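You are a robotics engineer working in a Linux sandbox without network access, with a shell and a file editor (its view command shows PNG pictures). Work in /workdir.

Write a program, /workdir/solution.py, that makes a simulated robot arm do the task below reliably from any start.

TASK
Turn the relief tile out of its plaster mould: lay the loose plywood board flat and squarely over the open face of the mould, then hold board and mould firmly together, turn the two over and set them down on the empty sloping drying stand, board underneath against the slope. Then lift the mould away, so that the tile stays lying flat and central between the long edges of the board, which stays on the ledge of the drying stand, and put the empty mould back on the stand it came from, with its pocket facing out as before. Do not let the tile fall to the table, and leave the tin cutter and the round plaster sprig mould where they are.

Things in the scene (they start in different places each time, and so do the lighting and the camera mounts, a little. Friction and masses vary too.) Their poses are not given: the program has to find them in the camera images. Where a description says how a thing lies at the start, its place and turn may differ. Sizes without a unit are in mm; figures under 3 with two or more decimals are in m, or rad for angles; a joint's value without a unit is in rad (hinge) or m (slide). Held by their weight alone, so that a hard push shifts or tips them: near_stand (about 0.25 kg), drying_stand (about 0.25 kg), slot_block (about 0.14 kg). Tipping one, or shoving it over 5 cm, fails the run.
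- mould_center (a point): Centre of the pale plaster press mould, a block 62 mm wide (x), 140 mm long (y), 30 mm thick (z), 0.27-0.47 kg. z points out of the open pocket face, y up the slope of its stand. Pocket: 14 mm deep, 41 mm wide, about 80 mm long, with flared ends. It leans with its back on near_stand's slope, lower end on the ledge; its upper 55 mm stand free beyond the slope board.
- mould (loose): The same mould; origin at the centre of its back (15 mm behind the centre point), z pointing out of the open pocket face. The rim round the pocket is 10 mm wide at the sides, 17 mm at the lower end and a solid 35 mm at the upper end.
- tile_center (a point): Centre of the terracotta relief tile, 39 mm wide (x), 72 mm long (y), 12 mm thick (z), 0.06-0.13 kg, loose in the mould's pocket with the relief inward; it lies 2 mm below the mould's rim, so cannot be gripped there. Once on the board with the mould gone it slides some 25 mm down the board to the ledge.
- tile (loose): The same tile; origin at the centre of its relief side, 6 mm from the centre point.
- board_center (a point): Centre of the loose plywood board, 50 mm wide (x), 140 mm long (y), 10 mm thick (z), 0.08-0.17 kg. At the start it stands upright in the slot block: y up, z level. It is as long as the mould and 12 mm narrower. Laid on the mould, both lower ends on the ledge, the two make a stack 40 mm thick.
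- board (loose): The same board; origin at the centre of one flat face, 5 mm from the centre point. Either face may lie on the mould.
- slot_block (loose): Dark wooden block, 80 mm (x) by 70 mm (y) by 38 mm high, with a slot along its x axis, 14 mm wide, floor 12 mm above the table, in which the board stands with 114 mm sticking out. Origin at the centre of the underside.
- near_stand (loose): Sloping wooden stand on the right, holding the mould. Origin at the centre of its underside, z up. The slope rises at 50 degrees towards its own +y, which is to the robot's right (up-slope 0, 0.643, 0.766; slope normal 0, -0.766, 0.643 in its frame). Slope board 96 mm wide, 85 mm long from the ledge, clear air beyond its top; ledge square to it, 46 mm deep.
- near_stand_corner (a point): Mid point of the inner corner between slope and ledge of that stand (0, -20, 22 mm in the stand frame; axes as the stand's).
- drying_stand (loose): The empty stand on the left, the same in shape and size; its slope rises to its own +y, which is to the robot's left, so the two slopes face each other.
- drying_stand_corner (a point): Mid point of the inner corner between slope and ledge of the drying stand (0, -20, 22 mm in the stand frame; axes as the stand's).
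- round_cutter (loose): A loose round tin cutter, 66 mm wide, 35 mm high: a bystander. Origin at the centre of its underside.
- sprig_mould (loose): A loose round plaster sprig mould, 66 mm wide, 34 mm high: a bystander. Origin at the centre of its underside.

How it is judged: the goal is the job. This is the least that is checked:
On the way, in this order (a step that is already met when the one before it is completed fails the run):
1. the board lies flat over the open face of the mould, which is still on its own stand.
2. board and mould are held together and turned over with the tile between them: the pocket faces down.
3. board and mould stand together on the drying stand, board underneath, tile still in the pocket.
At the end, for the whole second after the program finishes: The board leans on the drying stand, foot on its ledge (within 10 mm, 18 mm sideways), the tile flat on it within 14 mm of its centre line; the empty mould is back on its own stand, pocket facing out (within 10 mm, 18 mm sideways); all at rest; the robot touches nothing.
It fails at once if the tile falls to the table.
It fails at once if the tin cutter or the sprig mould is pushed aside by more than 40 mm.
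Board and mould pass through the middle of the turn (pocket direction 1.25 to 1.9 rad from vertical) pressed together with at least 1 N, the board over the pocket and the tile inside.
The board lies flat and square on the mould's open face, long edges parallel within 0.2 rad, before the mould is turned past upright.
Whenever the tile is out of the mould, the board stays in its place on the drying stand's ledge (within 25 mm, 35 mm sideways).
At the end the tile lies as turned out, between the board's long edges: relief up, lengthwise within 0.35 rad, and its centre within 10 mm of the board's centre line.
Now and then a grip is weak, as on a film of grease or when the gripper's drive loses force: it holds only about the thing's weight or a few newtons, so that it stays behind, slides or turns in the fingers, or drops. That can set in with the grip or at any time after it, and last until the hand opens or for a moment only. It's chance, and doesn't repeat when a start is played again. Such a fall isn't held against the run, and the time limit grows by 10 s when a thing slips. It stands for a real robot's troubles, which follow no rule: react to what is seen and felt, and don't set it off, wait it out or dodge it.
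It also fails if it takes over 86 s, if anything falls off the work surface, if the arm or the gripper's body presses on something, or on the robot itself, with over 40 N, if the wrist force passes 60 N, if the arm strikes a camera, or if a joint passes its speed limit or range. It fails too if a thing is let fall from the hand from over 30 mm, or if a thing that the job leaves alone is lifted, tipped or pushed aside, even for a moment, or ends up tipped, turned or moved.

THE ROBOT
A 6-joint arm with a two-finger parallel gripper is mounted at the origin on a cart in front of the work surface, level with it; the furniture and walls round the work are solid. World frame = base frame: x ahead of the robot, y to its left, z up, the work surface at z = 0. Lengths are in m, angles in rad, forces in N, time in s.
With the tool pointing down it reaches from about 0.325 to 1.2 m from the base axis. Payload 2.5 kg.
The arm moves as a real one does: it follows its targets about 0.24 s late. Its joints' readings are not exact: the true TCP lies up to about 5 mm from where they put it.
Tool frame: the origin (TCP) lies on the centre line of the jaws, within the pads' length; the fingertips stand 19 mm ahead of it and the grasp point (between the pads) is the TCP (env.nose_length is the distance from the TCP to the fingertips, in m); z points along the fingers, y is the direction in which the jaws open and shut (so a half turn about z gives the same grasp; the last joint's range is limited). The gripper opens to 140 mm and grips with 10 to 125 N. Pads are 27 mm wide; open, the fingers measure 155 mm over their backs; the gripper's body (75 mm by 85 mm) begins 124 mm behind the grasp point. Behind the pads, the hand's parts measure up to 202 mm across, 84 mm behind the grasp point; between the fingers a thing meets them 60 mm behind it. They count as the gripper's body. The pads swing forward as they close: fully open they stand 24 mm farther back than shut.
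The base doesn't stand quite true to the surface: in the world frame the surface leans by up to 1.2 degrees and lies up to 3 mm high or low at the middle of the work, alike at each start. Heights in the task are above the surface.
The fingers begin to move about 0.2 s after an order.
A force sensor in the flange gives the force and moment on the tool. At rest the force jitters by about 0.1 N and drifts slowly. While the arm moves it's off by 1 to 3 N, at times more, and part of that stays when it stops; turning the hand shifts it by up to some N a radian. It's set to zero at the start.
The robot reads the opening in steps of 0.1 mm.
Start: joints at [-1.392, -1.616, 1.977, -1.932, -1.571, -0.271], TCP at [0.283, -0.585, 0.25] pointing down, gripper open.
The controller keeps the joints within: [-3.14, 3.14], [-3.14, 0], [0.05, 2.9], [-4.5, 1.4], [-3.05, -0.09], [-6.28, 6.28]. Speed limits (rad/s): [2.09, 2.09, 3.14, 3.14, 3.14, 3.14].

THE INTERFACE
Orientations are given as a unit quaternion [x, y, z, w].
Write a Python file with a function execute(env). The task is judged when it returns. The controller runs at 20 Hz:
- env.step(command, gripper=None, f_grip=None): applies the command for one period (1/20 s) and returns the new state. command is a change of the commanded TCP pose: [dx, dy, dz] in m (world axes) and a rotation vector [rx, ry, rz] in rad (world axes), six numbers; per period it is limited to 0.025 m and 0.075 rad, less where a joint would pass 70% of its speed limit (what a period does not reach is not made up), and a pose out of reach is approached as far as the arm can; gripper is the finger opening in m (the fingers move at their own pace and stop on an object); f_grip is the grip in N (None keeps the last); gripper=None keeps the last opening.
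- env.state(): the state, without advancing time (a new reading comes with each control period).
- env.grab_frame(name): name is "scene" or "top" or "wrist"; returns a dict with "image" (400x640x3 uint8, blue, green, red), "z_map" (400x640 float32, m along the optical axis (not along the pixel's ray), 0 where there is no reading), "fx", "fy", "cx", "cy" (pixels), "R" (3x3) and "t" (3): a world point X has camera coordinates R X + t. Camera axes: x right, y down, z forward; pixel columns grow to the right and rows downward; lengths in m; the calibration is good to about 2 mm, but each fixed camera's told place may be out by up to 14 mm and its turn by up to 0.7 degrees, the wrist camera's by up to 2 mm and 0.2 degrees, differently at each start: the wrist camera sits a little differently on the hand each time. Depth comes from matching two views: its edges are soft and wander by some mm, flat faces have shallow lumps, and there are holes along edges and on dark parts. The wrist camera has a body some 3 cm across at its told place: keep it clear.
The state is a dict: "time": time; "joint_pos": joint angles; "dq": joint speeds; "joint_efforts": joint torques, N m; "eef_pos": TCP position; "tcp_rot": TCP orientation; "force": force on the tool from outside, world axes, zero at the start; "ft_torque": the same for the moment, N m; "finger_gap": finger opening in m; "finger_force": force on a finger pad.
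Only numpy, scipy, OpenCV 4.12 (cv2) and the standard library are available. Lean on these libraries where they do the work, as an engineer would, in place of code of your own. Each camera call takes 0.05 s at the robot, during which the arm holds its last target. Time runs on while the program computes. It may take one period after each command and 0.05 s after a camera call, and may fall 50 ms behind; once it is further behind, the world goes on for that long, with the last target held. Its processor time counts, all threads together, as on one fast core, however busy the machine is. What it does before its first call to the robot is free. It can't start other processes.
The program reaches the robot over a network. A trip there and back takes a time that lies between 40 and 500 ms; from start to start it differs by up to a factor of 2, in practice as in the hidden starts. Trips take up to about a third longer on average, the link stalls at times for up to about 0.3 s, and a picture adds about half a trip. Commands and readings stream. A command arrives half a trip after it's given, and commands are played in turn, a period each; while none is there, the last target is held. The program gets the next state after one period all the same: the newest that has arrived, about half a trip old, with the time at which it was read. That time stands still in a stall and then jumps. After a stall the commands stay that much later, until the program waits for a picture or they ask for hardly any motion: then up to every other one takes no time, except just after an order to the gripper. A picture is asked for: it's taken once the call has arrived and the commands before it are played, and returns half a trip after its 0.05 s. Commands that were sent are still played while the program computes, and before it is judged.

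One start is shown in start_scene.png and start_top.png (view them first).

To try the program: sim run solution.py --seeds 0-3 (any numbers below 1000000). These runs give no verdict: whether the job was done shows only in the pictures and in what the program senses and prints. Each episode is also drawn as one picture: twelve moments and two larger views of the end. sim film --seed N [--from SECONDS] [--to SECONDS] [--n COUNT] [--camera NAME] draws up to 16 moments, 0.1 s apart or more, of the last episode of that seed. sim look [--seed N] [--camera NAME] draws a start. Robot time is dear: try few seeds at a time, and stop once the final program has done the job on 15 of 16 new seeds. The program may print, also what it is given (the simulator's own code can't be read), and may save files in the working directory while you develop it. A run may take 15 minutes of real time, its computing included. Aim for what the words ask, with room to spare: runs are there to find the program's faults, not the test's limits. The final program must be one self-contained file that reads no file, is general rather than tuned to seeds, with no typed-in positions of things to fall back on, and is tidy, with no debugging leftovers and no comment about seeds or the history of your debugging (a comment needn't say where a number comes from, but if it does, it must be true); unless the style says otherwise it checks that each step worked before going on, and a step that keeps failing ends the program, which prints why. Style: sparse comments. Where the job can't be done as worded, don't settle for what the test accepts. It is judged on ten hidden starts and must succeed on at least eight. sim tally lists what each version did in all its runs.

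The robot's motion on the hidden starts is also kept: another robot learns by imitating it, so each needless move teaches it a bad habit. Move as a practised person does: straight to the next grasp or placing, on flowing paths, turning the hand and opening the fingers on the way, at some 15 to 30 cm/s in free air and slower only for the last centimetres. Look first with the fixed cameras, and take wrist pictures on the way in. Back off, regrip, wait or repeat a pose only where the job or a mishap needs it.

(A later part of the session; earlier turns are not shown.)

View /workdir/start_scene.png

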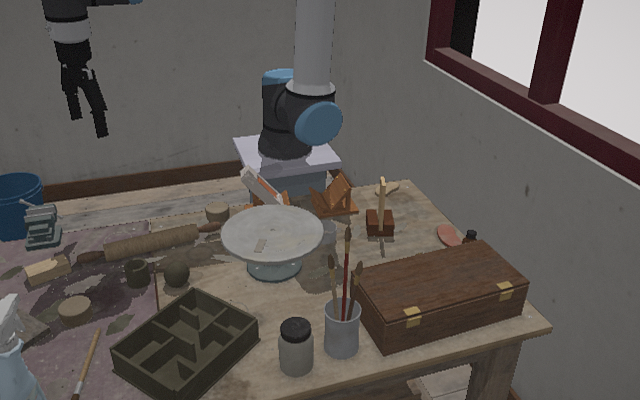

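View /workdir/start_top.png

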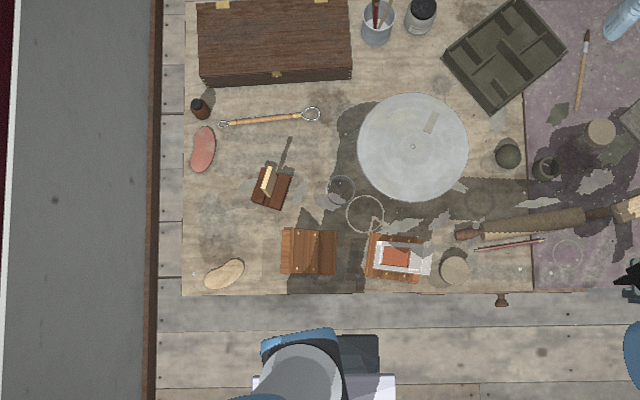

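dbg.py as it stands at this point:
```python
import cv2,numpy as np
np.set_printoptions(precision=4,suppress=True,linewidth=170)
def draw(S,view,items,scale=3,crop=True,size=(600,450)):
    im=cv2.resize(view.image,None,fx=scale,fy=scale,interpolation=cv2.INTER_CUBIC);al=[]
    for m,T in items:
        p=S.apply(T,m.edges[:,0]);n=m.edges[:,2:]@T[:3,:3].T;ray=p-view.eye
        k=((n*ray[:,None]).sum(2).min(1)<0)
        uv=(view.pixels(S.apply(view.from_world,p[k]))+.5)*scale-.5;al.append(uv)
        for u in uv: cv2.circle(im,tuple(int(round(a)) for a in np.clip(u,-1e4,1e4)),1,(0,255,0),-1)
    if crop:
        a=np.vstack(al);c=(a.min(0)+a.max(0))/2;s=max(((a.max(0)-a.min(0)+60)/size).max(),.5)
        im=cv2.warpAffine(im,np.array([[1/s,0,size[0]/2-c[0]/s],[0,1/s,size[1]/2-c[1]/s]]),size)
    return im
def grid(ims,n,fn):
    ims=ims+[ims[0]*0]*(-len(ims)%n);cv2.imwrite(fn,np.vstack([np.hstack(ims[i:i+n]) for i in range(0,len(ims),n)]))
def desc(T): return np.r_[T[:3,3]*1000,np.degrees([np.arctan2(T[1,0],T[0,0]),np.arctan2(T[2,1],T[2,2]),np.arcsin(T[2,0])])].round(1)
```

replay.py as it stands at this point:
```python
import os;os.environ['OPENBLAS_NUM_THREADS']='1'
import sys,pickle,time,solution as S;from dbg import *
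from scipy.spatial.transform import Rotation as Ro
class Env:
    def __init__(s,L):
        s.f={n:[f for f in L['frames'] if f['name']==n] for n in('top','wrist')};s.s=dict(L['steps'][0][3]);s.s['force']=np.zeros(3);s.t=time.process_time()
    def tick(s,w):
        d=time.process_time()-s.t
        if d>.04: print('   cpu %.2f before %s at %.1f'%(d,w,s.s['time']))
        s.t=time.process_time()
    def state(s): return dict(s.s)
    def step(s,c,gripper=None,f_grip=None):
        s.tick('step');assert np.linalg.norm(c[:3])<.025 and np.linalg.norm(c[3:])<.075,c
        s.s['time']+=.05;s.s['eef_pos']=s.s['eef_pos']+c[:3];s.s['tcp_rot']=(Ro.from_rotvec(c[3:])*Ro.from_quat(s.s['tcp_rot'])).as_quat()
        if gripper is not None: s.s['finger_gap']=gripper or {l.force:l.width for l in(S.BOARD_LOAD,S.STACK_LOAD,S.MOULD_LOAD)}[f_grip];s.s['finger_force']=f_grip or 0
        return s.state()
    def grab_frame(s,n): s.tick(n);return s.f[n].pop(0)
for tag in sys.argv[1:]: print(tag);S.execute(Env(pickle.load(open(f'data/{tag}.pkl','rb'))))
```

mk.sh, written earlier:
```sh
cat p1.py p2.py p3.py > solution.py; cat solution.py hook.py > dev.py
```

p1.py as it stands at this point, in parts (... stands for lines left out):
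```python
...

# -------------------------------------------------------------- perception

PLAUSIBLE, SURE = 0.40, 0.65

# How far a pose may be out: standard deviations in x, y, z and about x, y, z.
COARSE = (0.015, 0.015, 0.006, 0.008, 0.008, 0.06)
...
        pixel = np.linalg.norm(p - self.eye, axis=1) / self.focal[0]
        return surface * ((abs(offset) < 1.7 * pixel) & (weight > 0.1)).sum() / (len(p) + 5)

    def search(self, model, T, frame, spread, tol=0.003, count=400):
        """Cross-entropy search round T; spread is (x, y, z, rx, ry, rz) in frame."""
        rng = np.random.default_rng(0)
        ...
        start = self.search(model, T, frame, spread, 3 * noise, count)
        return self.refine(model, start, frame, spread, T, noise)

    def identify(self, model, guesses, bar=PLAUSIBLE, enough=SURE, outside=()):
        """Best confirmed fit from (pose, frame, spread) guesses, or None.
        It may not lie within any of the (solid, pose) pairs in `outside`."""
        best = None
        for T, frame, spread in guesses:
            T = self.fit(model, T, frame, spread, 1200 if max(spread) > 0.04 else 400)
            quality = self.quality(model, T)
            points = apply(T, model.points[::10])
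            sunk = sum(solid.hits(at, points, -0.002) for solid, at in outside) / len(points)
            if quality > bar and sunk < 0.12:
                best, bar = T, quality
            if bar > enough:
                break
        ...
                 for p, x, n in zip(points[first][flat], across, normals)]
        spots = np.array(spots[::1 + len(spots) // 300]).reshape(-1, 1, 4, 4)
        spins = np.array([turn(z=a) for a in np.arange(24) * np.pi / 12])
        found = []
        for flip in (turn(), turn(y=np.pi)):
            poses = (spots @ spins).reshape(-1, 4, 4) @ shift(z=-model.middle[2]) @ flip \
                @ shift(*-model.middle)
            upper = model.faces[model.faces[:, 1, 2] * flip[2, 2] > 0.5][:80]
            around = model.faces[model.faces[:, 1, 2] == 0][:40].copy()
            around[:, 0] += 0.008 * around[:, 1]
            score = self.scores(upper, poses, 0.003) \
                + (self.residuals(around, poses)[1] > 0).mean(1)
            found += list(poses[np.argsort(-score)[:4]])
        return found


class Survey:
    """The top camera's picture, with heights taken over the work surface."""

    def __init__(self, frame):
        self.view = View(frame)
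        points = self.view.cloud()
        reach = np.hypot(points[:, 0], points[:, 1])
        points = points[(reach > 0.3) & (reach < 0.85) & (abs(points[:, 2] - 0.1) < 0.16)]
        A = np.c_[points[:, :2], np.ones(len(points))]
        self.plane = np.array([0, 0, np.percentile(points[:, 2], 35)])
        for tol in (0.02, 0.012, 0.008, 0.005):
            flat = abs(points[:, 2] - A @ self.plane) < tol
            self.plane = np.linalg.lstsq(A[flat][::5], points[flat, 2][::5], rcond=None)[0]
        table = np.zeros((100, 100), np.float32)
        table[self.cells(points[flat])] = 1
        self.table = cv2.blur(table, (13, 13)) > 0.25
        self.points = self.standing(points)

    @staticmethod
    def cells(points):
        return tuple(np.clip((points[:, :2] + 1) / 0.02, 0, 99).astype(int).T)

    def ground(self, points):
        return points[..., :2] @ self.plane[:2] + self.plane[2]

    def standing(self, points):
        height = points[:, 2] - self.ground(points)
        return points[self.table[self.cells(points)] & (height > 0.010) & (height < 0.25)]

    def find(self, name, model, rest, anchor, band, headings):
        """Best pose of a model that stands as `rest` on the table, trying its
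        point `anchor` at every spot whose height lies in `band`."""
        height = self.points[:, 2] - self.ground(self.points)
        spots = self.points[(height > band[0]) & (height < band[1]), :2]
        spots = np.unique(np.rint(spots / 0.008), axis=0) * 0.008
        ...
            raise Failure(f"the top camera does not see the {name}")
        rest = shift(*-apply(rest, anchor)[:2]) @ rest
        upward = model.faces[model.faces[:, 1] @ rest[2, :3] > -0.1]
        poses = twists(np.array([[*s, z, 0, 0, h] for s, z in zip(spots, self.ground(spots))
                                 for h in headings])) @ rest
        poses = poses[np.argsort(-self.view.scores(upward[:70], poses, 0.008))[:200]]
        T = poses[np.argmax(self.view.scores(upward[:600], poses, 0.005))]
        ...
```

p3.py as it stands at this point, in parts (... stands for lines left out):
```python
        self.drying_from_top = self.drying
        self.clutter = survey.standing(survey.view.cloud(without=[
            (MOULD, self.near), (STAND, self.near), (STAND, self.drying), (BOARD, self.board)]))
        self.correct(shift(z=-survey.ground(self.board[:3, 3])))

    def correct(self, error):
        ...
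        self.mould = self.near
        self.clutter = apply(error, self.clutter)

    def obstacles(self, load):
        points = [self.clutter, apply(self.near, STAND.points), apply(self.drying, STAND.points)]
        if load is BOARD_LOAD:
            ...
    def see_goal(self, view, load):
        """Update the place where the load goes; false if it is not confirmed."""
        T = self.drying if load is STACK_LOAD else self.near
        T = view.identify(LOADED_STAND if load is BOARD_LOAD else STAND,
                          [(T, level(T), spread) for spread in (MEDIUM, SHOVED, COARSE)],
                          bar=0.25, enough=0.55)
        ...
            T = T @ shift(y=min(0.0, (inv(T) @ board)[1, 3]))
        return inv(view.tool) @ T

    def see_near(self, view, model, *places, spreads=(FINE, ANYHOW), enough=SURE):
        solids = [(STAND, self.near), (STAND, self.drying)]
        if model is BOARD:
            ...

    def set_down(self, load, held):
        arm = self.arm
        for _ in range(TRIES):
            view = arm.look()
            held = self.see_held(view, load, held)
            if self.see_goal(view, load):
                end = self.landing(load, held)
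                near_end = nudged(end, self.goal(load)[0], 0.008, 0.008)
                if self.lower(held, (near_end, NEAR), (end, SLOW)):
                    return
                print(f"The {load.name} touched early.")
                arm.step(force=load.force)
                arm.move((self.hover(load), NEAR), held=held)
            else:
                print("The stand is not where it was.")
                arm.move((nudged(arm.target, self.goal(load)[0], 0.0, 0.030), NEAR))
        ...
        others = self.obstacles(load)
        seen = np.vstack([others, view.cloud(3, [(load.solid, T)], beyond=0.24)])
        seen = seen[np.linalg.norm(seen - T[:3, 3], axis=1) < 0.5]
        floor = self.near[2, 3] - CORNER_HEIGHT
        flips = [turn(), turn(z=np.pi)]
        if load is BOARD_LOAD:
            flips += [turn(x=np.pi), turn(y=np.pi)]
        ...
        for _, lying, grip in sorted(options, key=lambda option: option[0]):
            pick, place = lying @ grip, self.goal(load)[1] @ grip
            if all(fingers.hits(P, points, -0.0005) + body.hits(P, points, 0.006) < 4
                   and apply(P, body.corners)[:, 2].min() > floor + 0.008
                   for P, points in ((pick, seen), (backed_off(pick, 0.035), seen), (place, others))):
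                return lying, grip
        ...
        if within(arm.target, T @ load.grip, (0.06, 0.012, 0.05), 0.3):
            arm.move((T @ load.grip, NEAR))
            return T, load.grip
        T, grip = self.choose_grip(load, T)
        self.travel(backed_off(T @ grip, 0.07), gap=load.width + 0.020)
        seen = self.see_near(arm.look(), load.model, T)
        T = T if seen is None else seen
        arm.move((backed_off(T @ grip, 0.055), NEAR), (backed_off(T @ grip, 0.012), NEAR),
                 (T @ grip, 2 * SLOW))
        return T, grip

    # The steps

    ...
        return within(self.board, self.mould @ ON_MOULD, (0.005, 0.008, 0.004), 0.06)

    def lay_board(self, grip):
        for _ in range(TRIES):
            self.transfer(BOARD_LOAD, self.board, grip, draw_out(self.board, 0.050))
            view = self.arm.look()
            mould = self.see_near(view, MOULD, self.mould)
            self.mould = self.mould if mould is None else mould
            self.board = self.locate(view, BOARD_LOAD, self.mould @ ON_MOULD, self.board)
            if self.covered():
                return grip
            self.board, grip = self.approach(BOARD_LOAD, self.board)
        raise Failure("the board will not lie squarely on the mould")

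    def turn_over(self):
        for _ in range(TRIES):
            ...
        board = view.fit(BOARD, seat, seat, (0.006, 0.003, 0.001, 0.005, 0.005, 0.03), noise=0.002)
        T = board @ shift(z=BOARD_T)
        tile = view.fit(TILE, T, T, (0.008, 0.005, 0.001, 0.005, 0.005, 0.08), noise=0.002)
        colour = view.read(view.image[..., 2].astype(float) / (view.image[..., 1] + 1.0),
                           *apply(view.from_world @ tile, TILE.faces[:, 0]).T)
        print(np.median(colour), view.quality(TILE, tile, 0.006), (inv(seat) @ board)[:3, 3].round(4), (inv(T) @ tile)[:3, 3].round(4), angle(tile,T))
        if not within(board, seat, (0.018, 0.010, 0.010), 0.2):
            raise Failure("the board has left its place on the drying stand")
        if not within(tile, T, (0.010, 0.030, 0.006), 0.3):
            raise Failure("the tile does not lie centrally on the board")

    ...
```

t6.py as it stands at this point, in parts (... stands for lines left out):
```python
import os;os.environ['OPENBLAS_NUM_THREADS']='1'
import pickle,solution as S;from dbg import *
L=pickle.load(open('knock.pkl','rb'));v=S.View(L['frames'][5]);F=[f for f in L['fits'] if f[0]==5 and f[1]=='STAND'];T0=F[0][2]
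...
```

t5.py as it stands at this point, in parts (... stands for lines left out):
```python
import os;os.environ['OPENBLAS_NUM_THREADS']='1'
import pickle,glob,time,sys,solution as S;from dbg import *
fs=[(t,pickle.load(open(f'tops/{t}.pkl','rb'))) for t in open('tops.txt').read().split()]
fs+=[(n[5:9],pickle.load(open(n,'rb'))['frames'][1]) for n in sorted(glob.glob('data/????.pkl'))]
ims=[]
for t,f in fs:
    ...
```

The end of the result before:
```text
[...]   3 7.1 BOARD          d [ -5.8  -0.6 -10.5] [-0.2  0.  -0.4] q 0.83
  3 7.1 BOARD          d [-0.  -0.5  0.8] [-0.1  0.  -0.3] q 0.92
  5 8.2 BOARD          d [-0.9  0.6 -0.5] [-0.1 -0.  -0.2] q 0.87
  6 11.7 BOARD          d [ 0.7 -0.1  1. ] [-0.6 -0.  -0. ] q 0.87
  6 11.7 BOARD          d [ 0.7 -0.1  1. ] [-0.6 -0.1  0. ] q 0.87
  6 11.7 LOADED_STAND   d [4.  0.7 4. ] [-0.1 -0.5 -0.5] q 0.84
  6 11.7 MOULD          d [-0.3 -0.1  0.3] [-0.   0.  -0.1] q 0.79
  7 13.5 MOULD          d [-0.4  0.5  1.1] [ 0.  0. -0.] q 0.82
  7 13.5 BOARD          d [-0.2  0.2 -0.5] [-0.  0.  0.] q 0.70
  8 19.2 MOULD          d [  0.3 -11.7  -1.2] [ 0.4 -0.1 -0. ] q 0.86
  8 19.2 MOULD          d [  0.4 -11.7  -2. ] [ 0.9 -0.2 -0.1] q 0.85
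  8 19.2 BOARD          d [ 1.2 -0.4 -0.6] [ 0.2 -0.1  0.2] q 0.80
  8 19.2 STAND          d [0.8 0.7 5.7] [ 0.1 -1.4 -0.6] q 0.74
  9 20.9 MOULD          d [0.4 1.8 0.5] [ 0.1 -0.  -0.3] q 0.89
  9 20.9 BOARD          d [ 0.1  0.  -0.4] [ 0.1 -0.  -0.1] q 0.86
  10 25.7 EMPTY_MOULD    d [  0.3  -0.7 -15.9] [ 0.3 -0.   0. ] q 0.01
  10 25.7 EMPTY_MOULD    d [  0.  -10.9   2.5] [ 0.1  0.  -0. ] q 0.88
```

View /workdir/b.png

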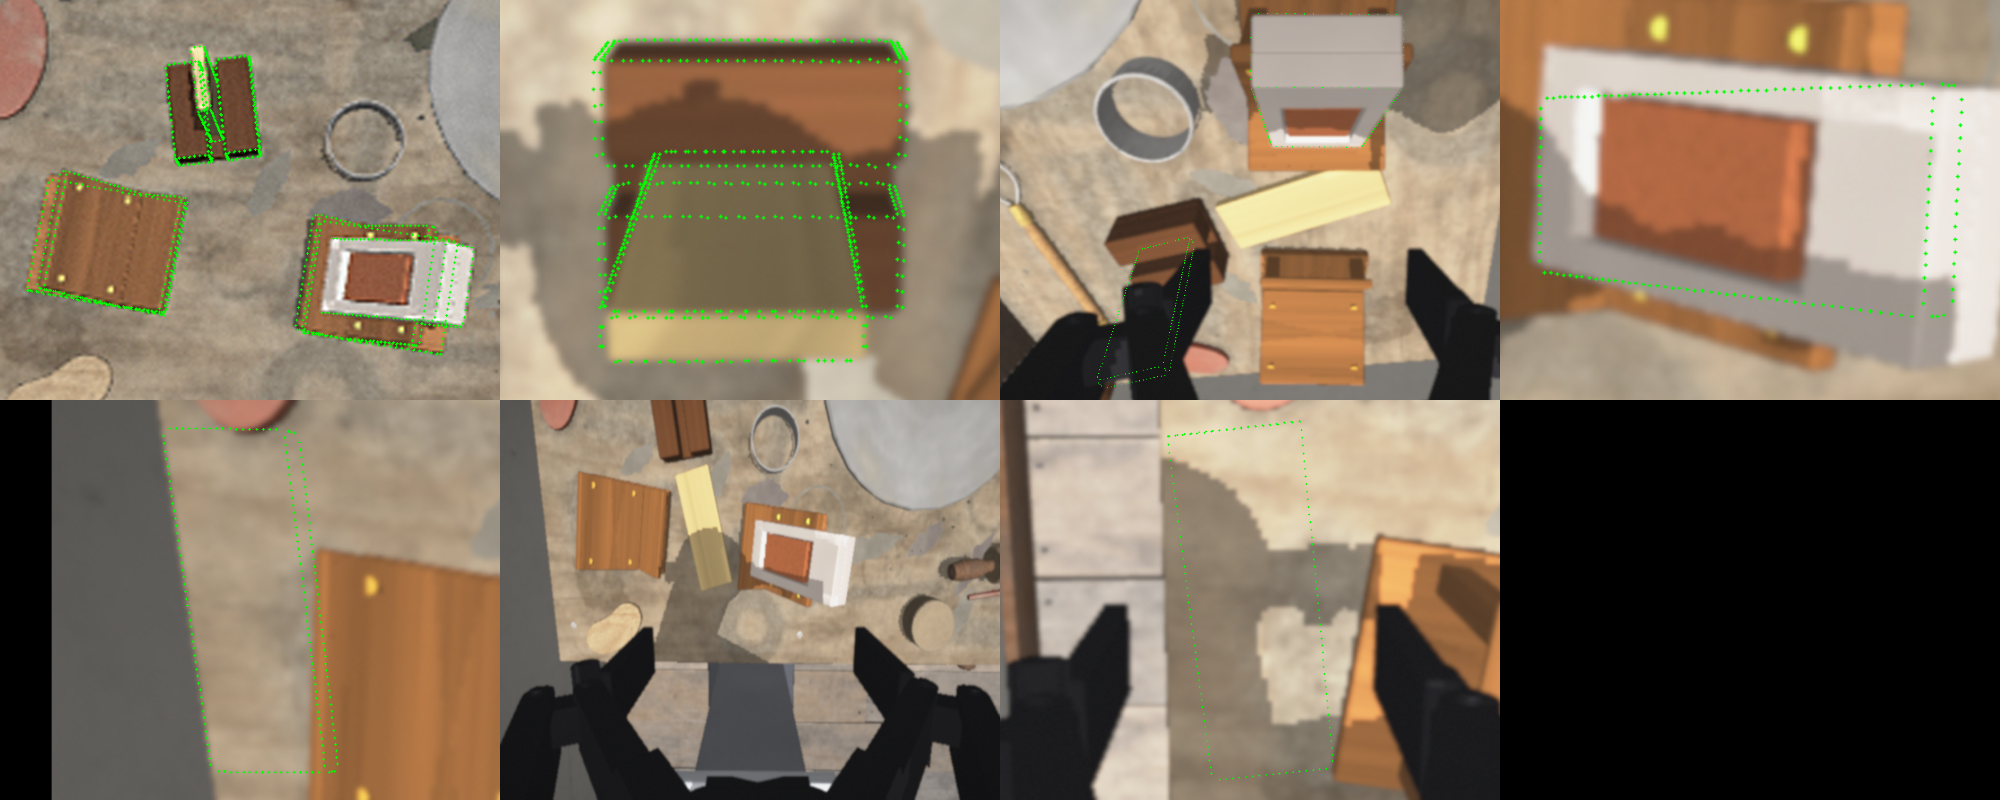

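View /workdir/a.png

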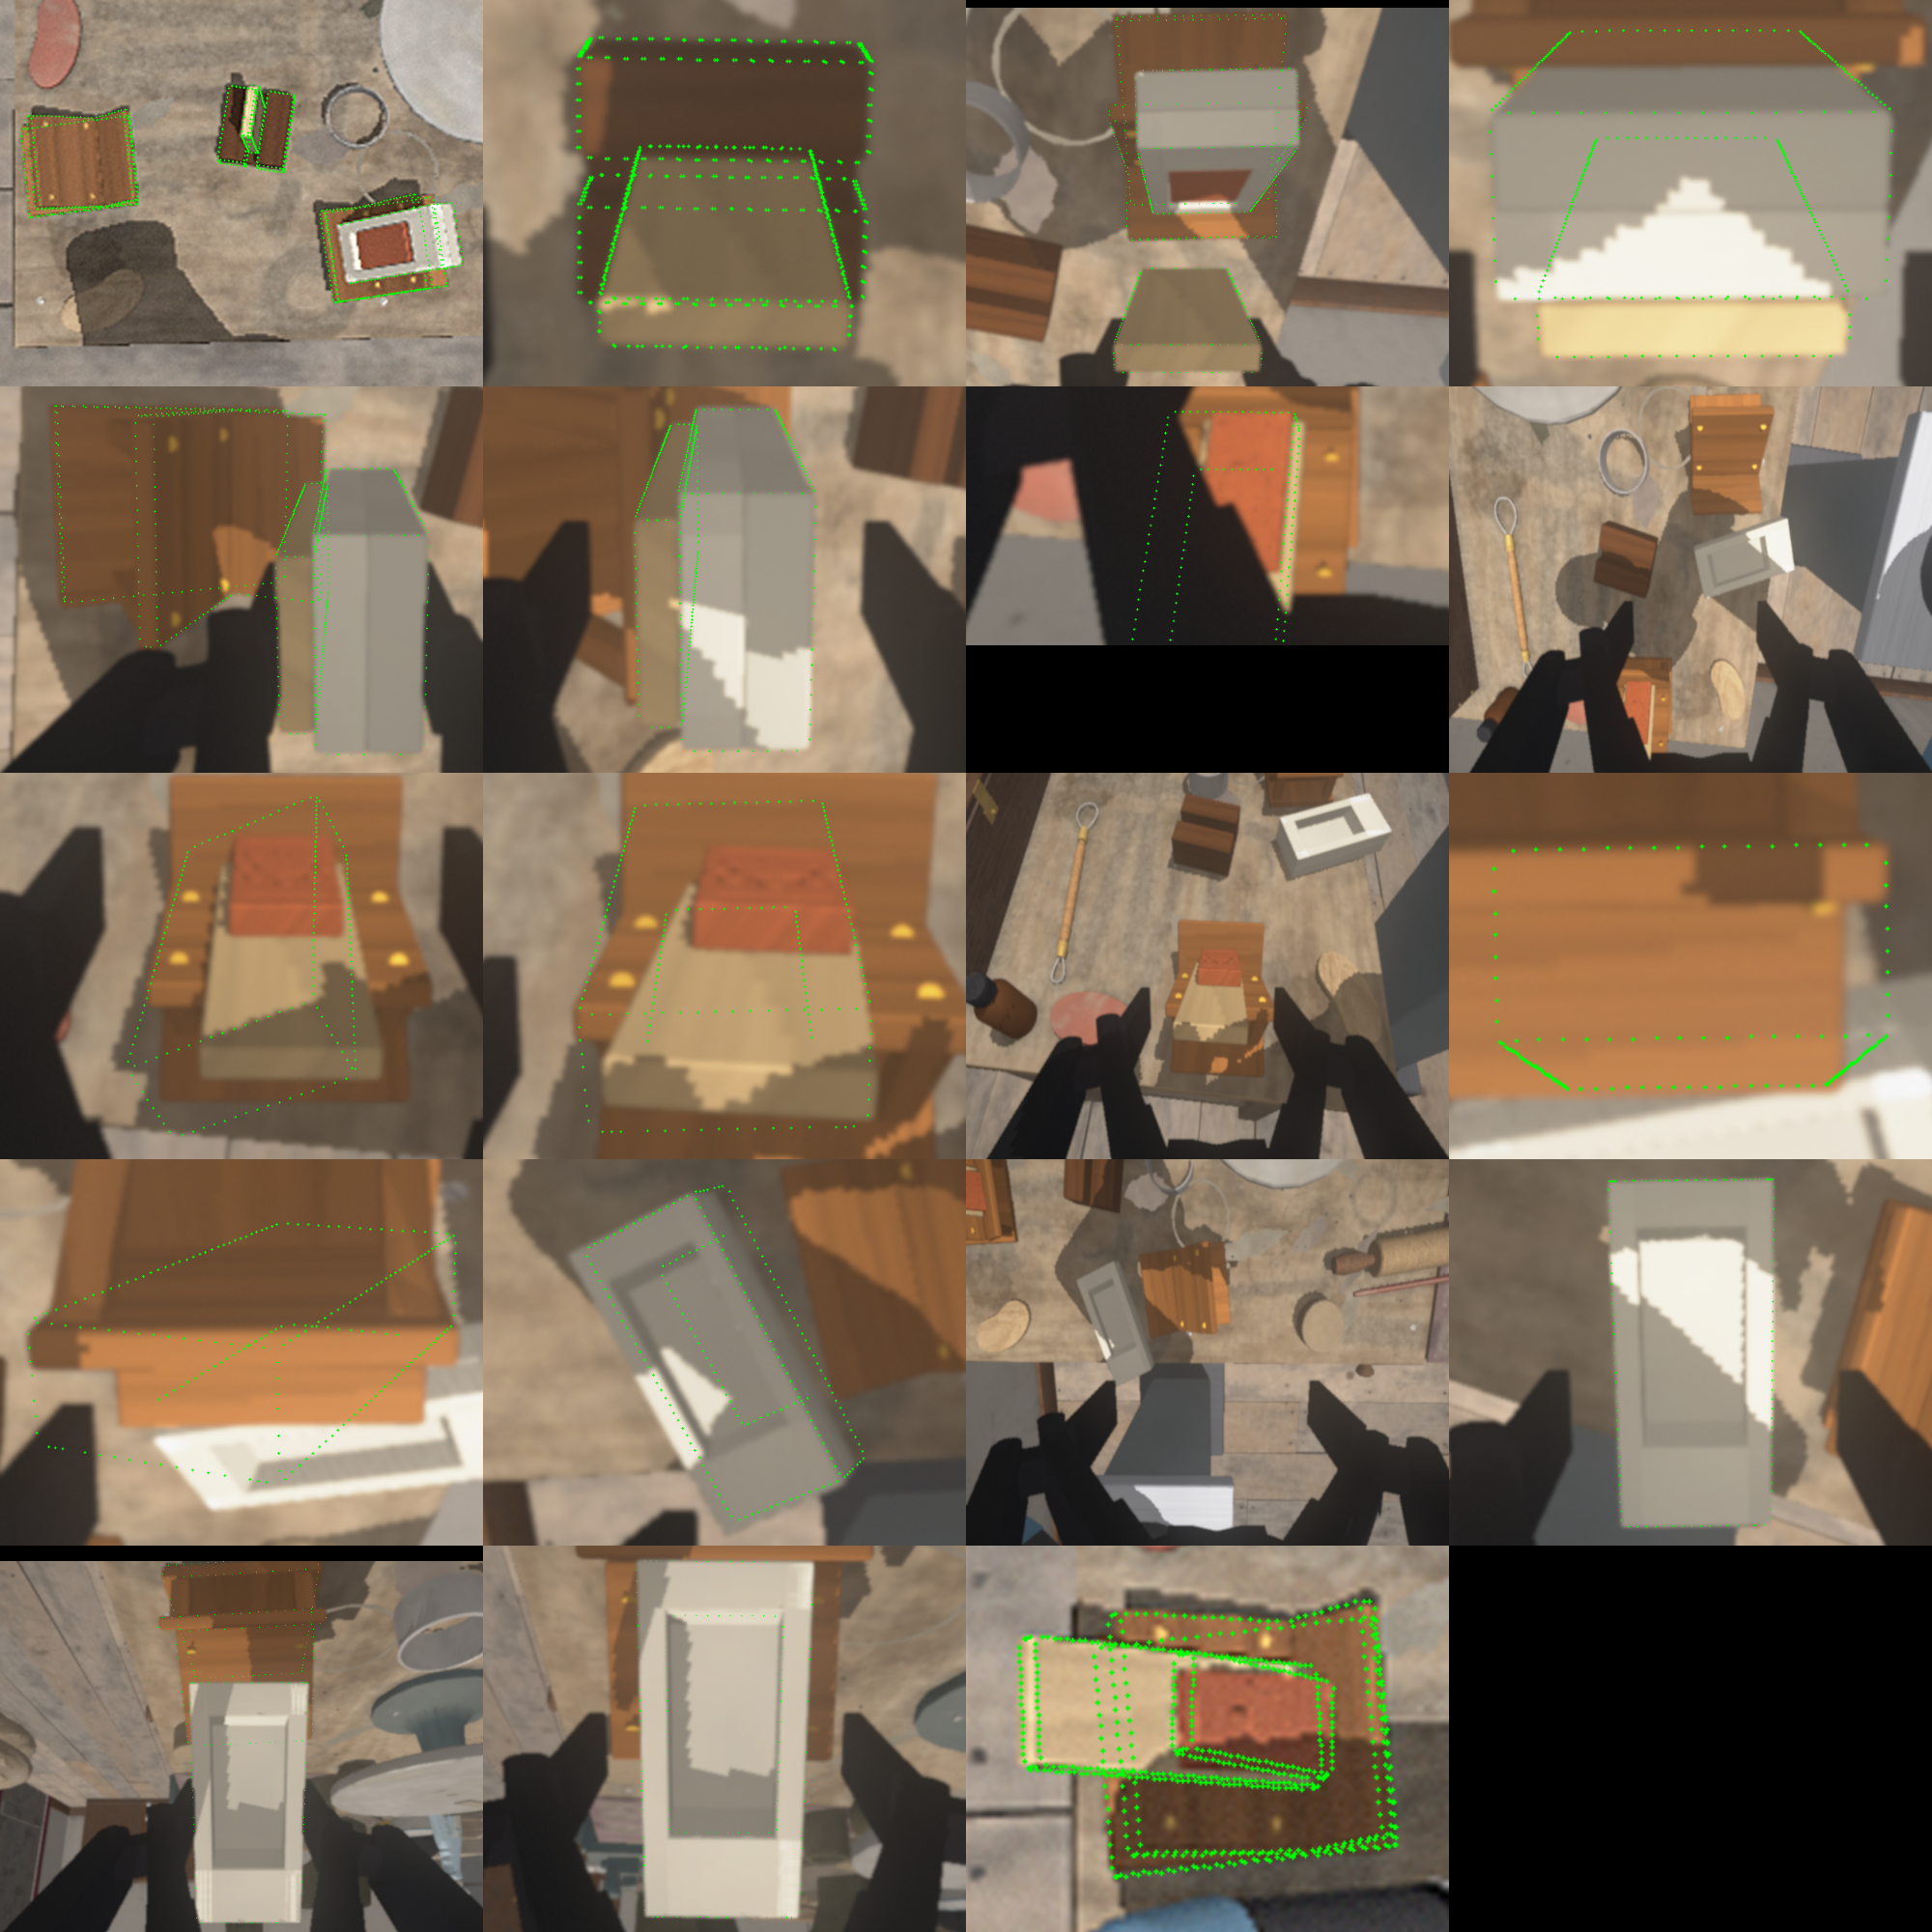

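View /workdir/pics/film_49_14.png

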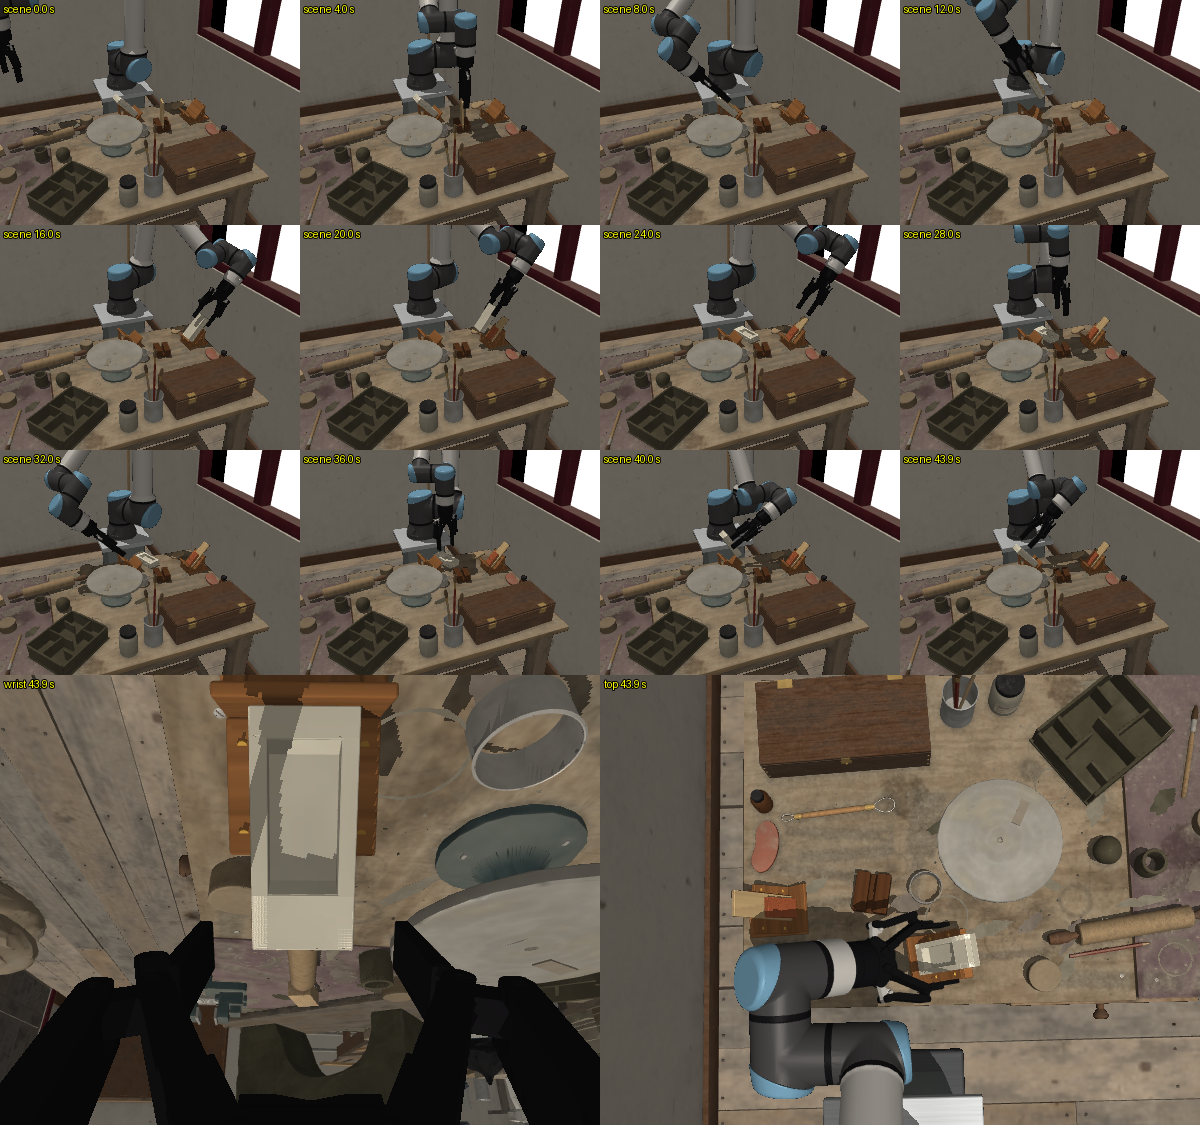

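```bash
cd /workdir; cp data/645b.pkl dropb.pkl; cp data/2bed.pkl dropm.pkl; cp data/0372.pkl stay.pkl; python3 - <<'E'
def rep(s,a,b):
    assert a in s,a
    return s.replace(a,b)
s=open('p1.py').read()
s=rep(s,"enough=SURE, outside=()):\n        \"\"\"Best confirmed fit from (pose, frame, spread) guesses, or None.\n        It may not lie within any of the (solid, pose) pairs in `outside`.\"\"\"",
"enough=SURE, possible=lambda T: True):\n        \"\"\"Best confirmed fit from (pose, frame, spread) guesses, or None.\"\"\"")
s=rep(s,'''            points = apply(T, model.points[::10])
            sunk = sum(solid.hits(at, points, -0.002) for solid, at in outside) / len(points)
            if quality > bar and sunk < 0.12:
''','''            if quality > bar and possible(T):
''')
s=rep(s,'''    def search(self''','''    def redness(self, model, T):
        """Red over green where the model's surface is seen."""
        samples = self.facing(model, T, 600)
        height, _, weight = self.residuals(samples, T[None])
        c = apply(self.from_world @ T, samples[(abs(height[0]) < 0.005) & (weight[0] > 0), 0]).T
        red, green = (self.read(self.image[..., k], *c) + 1.0 for k in (2, 1))
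        return np.median(red / green) if len(red) else np.inf

    def search(self''')
a=s.index("        found = []\n");b=s.index("class Survey")
s=s[:a]+'''        around = model.faces[model.faces[:, 1, 2] == 0][:40].copy()
        around[:, 0] += 0.008 * around[:, 1]
        found = []
        for flip in (turn(), turn(y=np.pi)):
            poses = (spots @ spins).reshape(-1, 4, 4) @ shift(z=-model.middle[2]) @ flip \\
                @ shift(*-model.middle)
            upper = model.faces[model.faces[:, 1, 2] * flip[2, 2] > 0.5][:80]
            proud = (self.residuals(around, poses)[1] > 0).mean(1)
            score = self.scores(upper, poses, 0.003) + proud
            found += [poses[k] for k in np.argsort(-score)[:3] if proud[k] > 0.4]
        return found


def fit_plane(points, z):
    """The work surface as (slope x, slope y, height), starting from level z; also its points."""
    A, plane = np.c_[points[:, :2], np.ones(len(points))], np.array([0, 0, z])
    for tol in (0.02, 0.012, 0.007, 0.004):
        flat = abs(points[:, 2] - A @ plane) < tol
        plane = np.linalg.lstsq(A[flat][::5], points[flat, 2][::5], rcond=None)[0]
    return plane, points[flat]


def over(plane, points):
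    return points[..., 2] - points[..., :2] @ plane[:2] - plane[2]


'''+s[b:]
a=s.index("        A = np.c_[points[:, :2], np.ones(len(points))]\n        self.plane");b=s.index("        table = np.zeros")
s=s[:a]+"        self.plane, flat = fit_plane(points, np.percentile(points[:, 2], 35))\n"+s[b:]
s=rep(s,"self.cells(points[flat])","self.cells(flat)")
s=rep(s,'''    def ground(self, points):
        return points[..., :2] @ self.plane[:2] + self.plane[2]

''','')
s=rep(s,"height = points[:, 2] - self.ground(points)","height = over(self.plane, points)")
s=rep(s,"height = self.points[:, 2] - self.ground(self.points)","height = over(self.plane, self.points)")
s=rep(s,'''[[*s, z, 0, 0, h] for s, z in zip(spots, self.ground(spots))
                                 for h in headings]''','''[[x, y, self.plane @ (x, y, 1), 0, 0, heading]
                                 for x, y in spots for heading in headings]''')
s=rep(s,"PLAUSIBLE, SURE = 0.40, 0.65\n","PLAUSIBLE, SURE = 0.45, 0.68\nPALE = 1.36  # red over green: board and mould lie below this, stands and tile above\n")
open('p1.py','w').write(s)

s=open('p3.py').read()
s=rep(s,"shift(z=-survey.ground(self.board[:3, 3]))","shift(z=-survey.plane @ (*self.board[:2, 3], 1))")
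a=s.index("    def see_near");b=s.index("    # Moving")
s=s[:a]+'''    def fixtures(self, model):
        """The (solid, pose) pairs that a loose board or mould cannot be inside."""
        return [(STAND, self.near), (STAND, self.drying)] + [(MOULD, self.mould)] * (model is BOARD)

    def see_near(self, view, model, *places, spreads=(FINE, ANYHOW), enough=SURE):
        def possible(T):
            points = apply(T, model.points[::10])
            sunk = sum(solid.hits(at, points, -0.002) for solid, at in self.fixtures(model))
            sunk += np.count_nonzero(points[:, 2] < self.floor() - 0.006)
            return sunk < 0.12 * len(points) and view.redness(model, T) < PALE

        guesses = [(T, centred(model, T), spread) for spread in spreads for T in places]
        return view.identify(model, guesses, enough=enough, possible=possible)

    def see_fallen(self, view, load, model):
        points = view.cloud(3, beyond=0.24)
        points = points[np.linalg.norm(points - between(self.near, self.drying, 0.5)[:3, 3], axis=1) < 0.4]
        points = points[over(fit_plane(points, self.floor())[0], points) > 0.005]
        for solid, T in self.fixtures(model):
            points = points[~solid.contains(apply(inv(T), points), 0.004)]
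        points = points[cKDTree(self.obstacles(load)).query(points, distance_upper_bound=0.005)[0] > 1]
        if len(points) < 50:
            return None
        return self.see_near(view, model, *view.proposals(model, points), spreads=[ANYHOW], enough=1)

    def locate(self, view, load, *places):
        """Find the load at one of the places, or else wherever it has fallen."""
        model = EMPTY_MOULD if load is MOULD_LOAD else load.model
        middle = between(self.near, self.drying, 0.5)[:3, 3]
        for lookout in (middle - (0.04, 0, 0), middle + (0.09, 0, 0), None):
            T = self.see_near(view, model, *places)
            if T is None and load is not STACK_LOAD:
                T = self.see_fallen(view, load, model)
            if T is not None:
                return T
            if lookout is not None:
                self.travel(pose((*lookout[:2], 0.27), (np.pi, 0, 0)), gap=0.140)
                view = self.arm.look()
        raise Failure(f"the {load.name} has fallen where it cannot be made out")

'''+s[b:]
s=rep(s,'''    def obstacles(self''','''    def floor(self):
        return self.near[2, 3] - CORNER_HEIGHT

    def obstacles(self''')
s=rep(s,"        floor = self.near[2, 3] - CORNER_HEIGHT\n","")
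s=rep(s,"> floor + 0.008","> self.floor() + 0.008")
s=rep(s,'''        T, grip = self.choose_grip(load, T)
        self.travel(backed_off(T @ grip, 0.07), gap=load.width + 0.020)
        seen = self.see_near(arm.look(), load.model, T)
        T = T if seen is None else seen
        arm.move((backed_off(T @ grip, 0.055), NEAR), (backed_off(T @ grip, 0.012), NEAR),
                 (T @ grip, 2 * SLOW))
        return T, grip
''','''        for _ in range(TRIES):
            T, grip = self.choose_grip(load, T)
            self.travel(backed_off(T @ grip, 0.07), gap=load.width + 0.020)
            view = arm.look()
            seen = self.see_near(view, load.model, T)
            if seen is not None and within(seen, T, (0.015, 0.020, 0.010), 0.2):
                arm.move((backed_off(seen @ grip, 0.055), NEAR),
                         (backed_off(seen @ grip, 0.012), NEAR), (seen @ grip, 2 * SLOW))
                return seen, grip
            T = self.locate(view, load, T)
        raise Failure(f"the {load.name} cannot be made out well enough to take it")
''')
a=s.index("        colour = view.read");b=s.index("        if not within(board, seat")
s=s[:a]+s[b:]
s=rep(s,"        if not within(tile, T, (0.010, 0.030, 0.006), 0.3):","        if not within(tile, T, (0.010, 0.030, 0.006), 0.3) or view.redness(TILE, tile) < PALE:")
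open('p3.py','w').write(s)
E
sh mk.sh; cat > t7.py <<'E'
import os;os.environ['OPENBLAS_NUM_THREADS']='1'
import pickle,glob,time,solution as S;from dbg import *
from replay import Env
R={}
for n in glob.glob('data/????.pkl'):
  L=pickle.load(open(n,'rb'));V={}
  for i,m,T0,T in L['fits']:
    if m in('BOARD','MOULD','TILE','STAND') and i>1:
      v=V.setdefault(i,S.View(L['frames'][i]))
      if v.quality(getattr(S,m),T)>.6: R.setdefault(m,[]).append(v.redness(getattr(S,m),T))
print({m:np.percentile(r,[0,5,50,95,100]) for m,r in R.items()})
ims=[]
for fn,load,frames in(('dropb.pkl',S.BOARD_LOAD,range(3,8)),('dropm.pkl',S.MOULD_LOAD,range(7,17)),('stay.pkl',S.MOULD_LOAD,[10])):
  L=pickle.load(open(fn,'rb'));e=Env(L);e.tick=lambda w:0;j=S.Job(e);j.reach_board();src=j.board;model=S.BOARD
  if load is S.MOULD_LOAD:
    j.near=[T for i,m,_,T in L['fits'] if m=='LOADED_STAND'][-1];j.drying=[T for i,m,_,T in L['fits'] if m=='STAND' and i>1][0];src=j.drying@S.FLIPPED;model=S.EMPTY_MOULD
  for i in frames:
    v=S.View(L['frames'][i]);t=time.time();T=j.see_near(v,model,j.goal(load)[1],src);how='near'
    if T is None: T=j.see_fallen(v,load,model);how='fallen'
    print(fn,i,how,None if T is None else (desc(T),v.quality(model,T)),'%.1f'%(time.time()-t))
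    ims.append(cv2.resize(draw(S,v,[] if T is None else [(model,T)],scale=1,crop=False),(480,300)))
grid(ims,4,'a.png')
E
python3 t7.py
```

View /workdir/a.png

```text
{'BOARD': array([1.    , 1.0121, 1.179 , 1.2187, 1.6931]), 'MOULD': array([1.0124, 1.0297, 1.051 , 1.0908, 1.1038]), 'STAND': array([1.4125, 1.4337, 1.4667, 1.5301, 1.5385]), 'TILE': array([1.5824, 1.6027, 1.6958, 1.7325, 1.7374])}
dropb.pkl 3 fallen (array([ 567. ,   84.8,   10.5,  -76.1, -179.3,    0.5]), np.float64(0.9467528453644585)) 0.6
dropb.pkl 4 fallen (array([568.8,  86.1,   1.1, 103.7,  -0.6,  -0.5]), np.float64(0.967261722331406)) 0.7
dropb.pkl 5 fallen (array([568.7,  86.2,   1.1, 103.7,  -0.6,  -0.1]), np.float64(0.9540419383074648)) 0.6
dropb.pkl 6 fallen (array([568.8,  86.3,   0.8, 103.8,  -0.5,  -0.1]), np.float64(0.9599560338963744)) 0.7
dropb.pkl 7 fallen (array([431.1,  52.9,  -0.2, -76.2,   0.8,   0.2]), np.float64(0.9356282178093406)) 0.8
dropm.pkl 7 near (array([ 538.9,  203.9,   32.4, -174.6,  128.1,   -0.5]), np.float64(0.6086431230817523)) 0.2
dropm.pkl 8 near (array([ 538.6,  204.1,   32.3, -173.8,  128.7,    0.5]), np.float64(0.6726205407119379)) 0.2
dropm.pkl 9 fallen (array([845.9, 124.1,  99.6,   3.6, 179.8,   1.4]), np.float64(0.5198750037083523)) 0.6
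dropm.pkl 10 near (array([ 404.3,  -47.9,   21.1, -174.8,   45.5,   -1. ]), np.float64(0.6322766771683326)) 0.2
dropm.pkl 11 fallen (array([315. ,   2.7,  -5.2, -68.8,   0.9,   0.7]), np.float64(0.7894972965925067)) 0.6
dropm.pkl 12 fallen None 0.6
dropm.pkl 13 fallen None 0.6
dropm.pkl 14 fallen (array([446.5,  55.8,  -4.9, 110.7,  -0.6,  -0.3]), np.float64(0.8461514411888686)) 0.6
dropm.pkl 15 fallen (array([446.5,  55.8,  -4.9, 110.7,  -0.7,  -0.2]), np.float64(0.8351945027786215)) 0.6
dropm.pkl 16 fallen (array([445.6,  55.1,  -4.1, 110.9,  -0.6,  -0.1]), np.float64(0.7920411652361853)) 0.8
stay.pkl 10 near (array([514.2, 155.6,  37.1, 170.8, 130. ,  -0.6]), np.float64(0.8776898316361688)) 0.1
```

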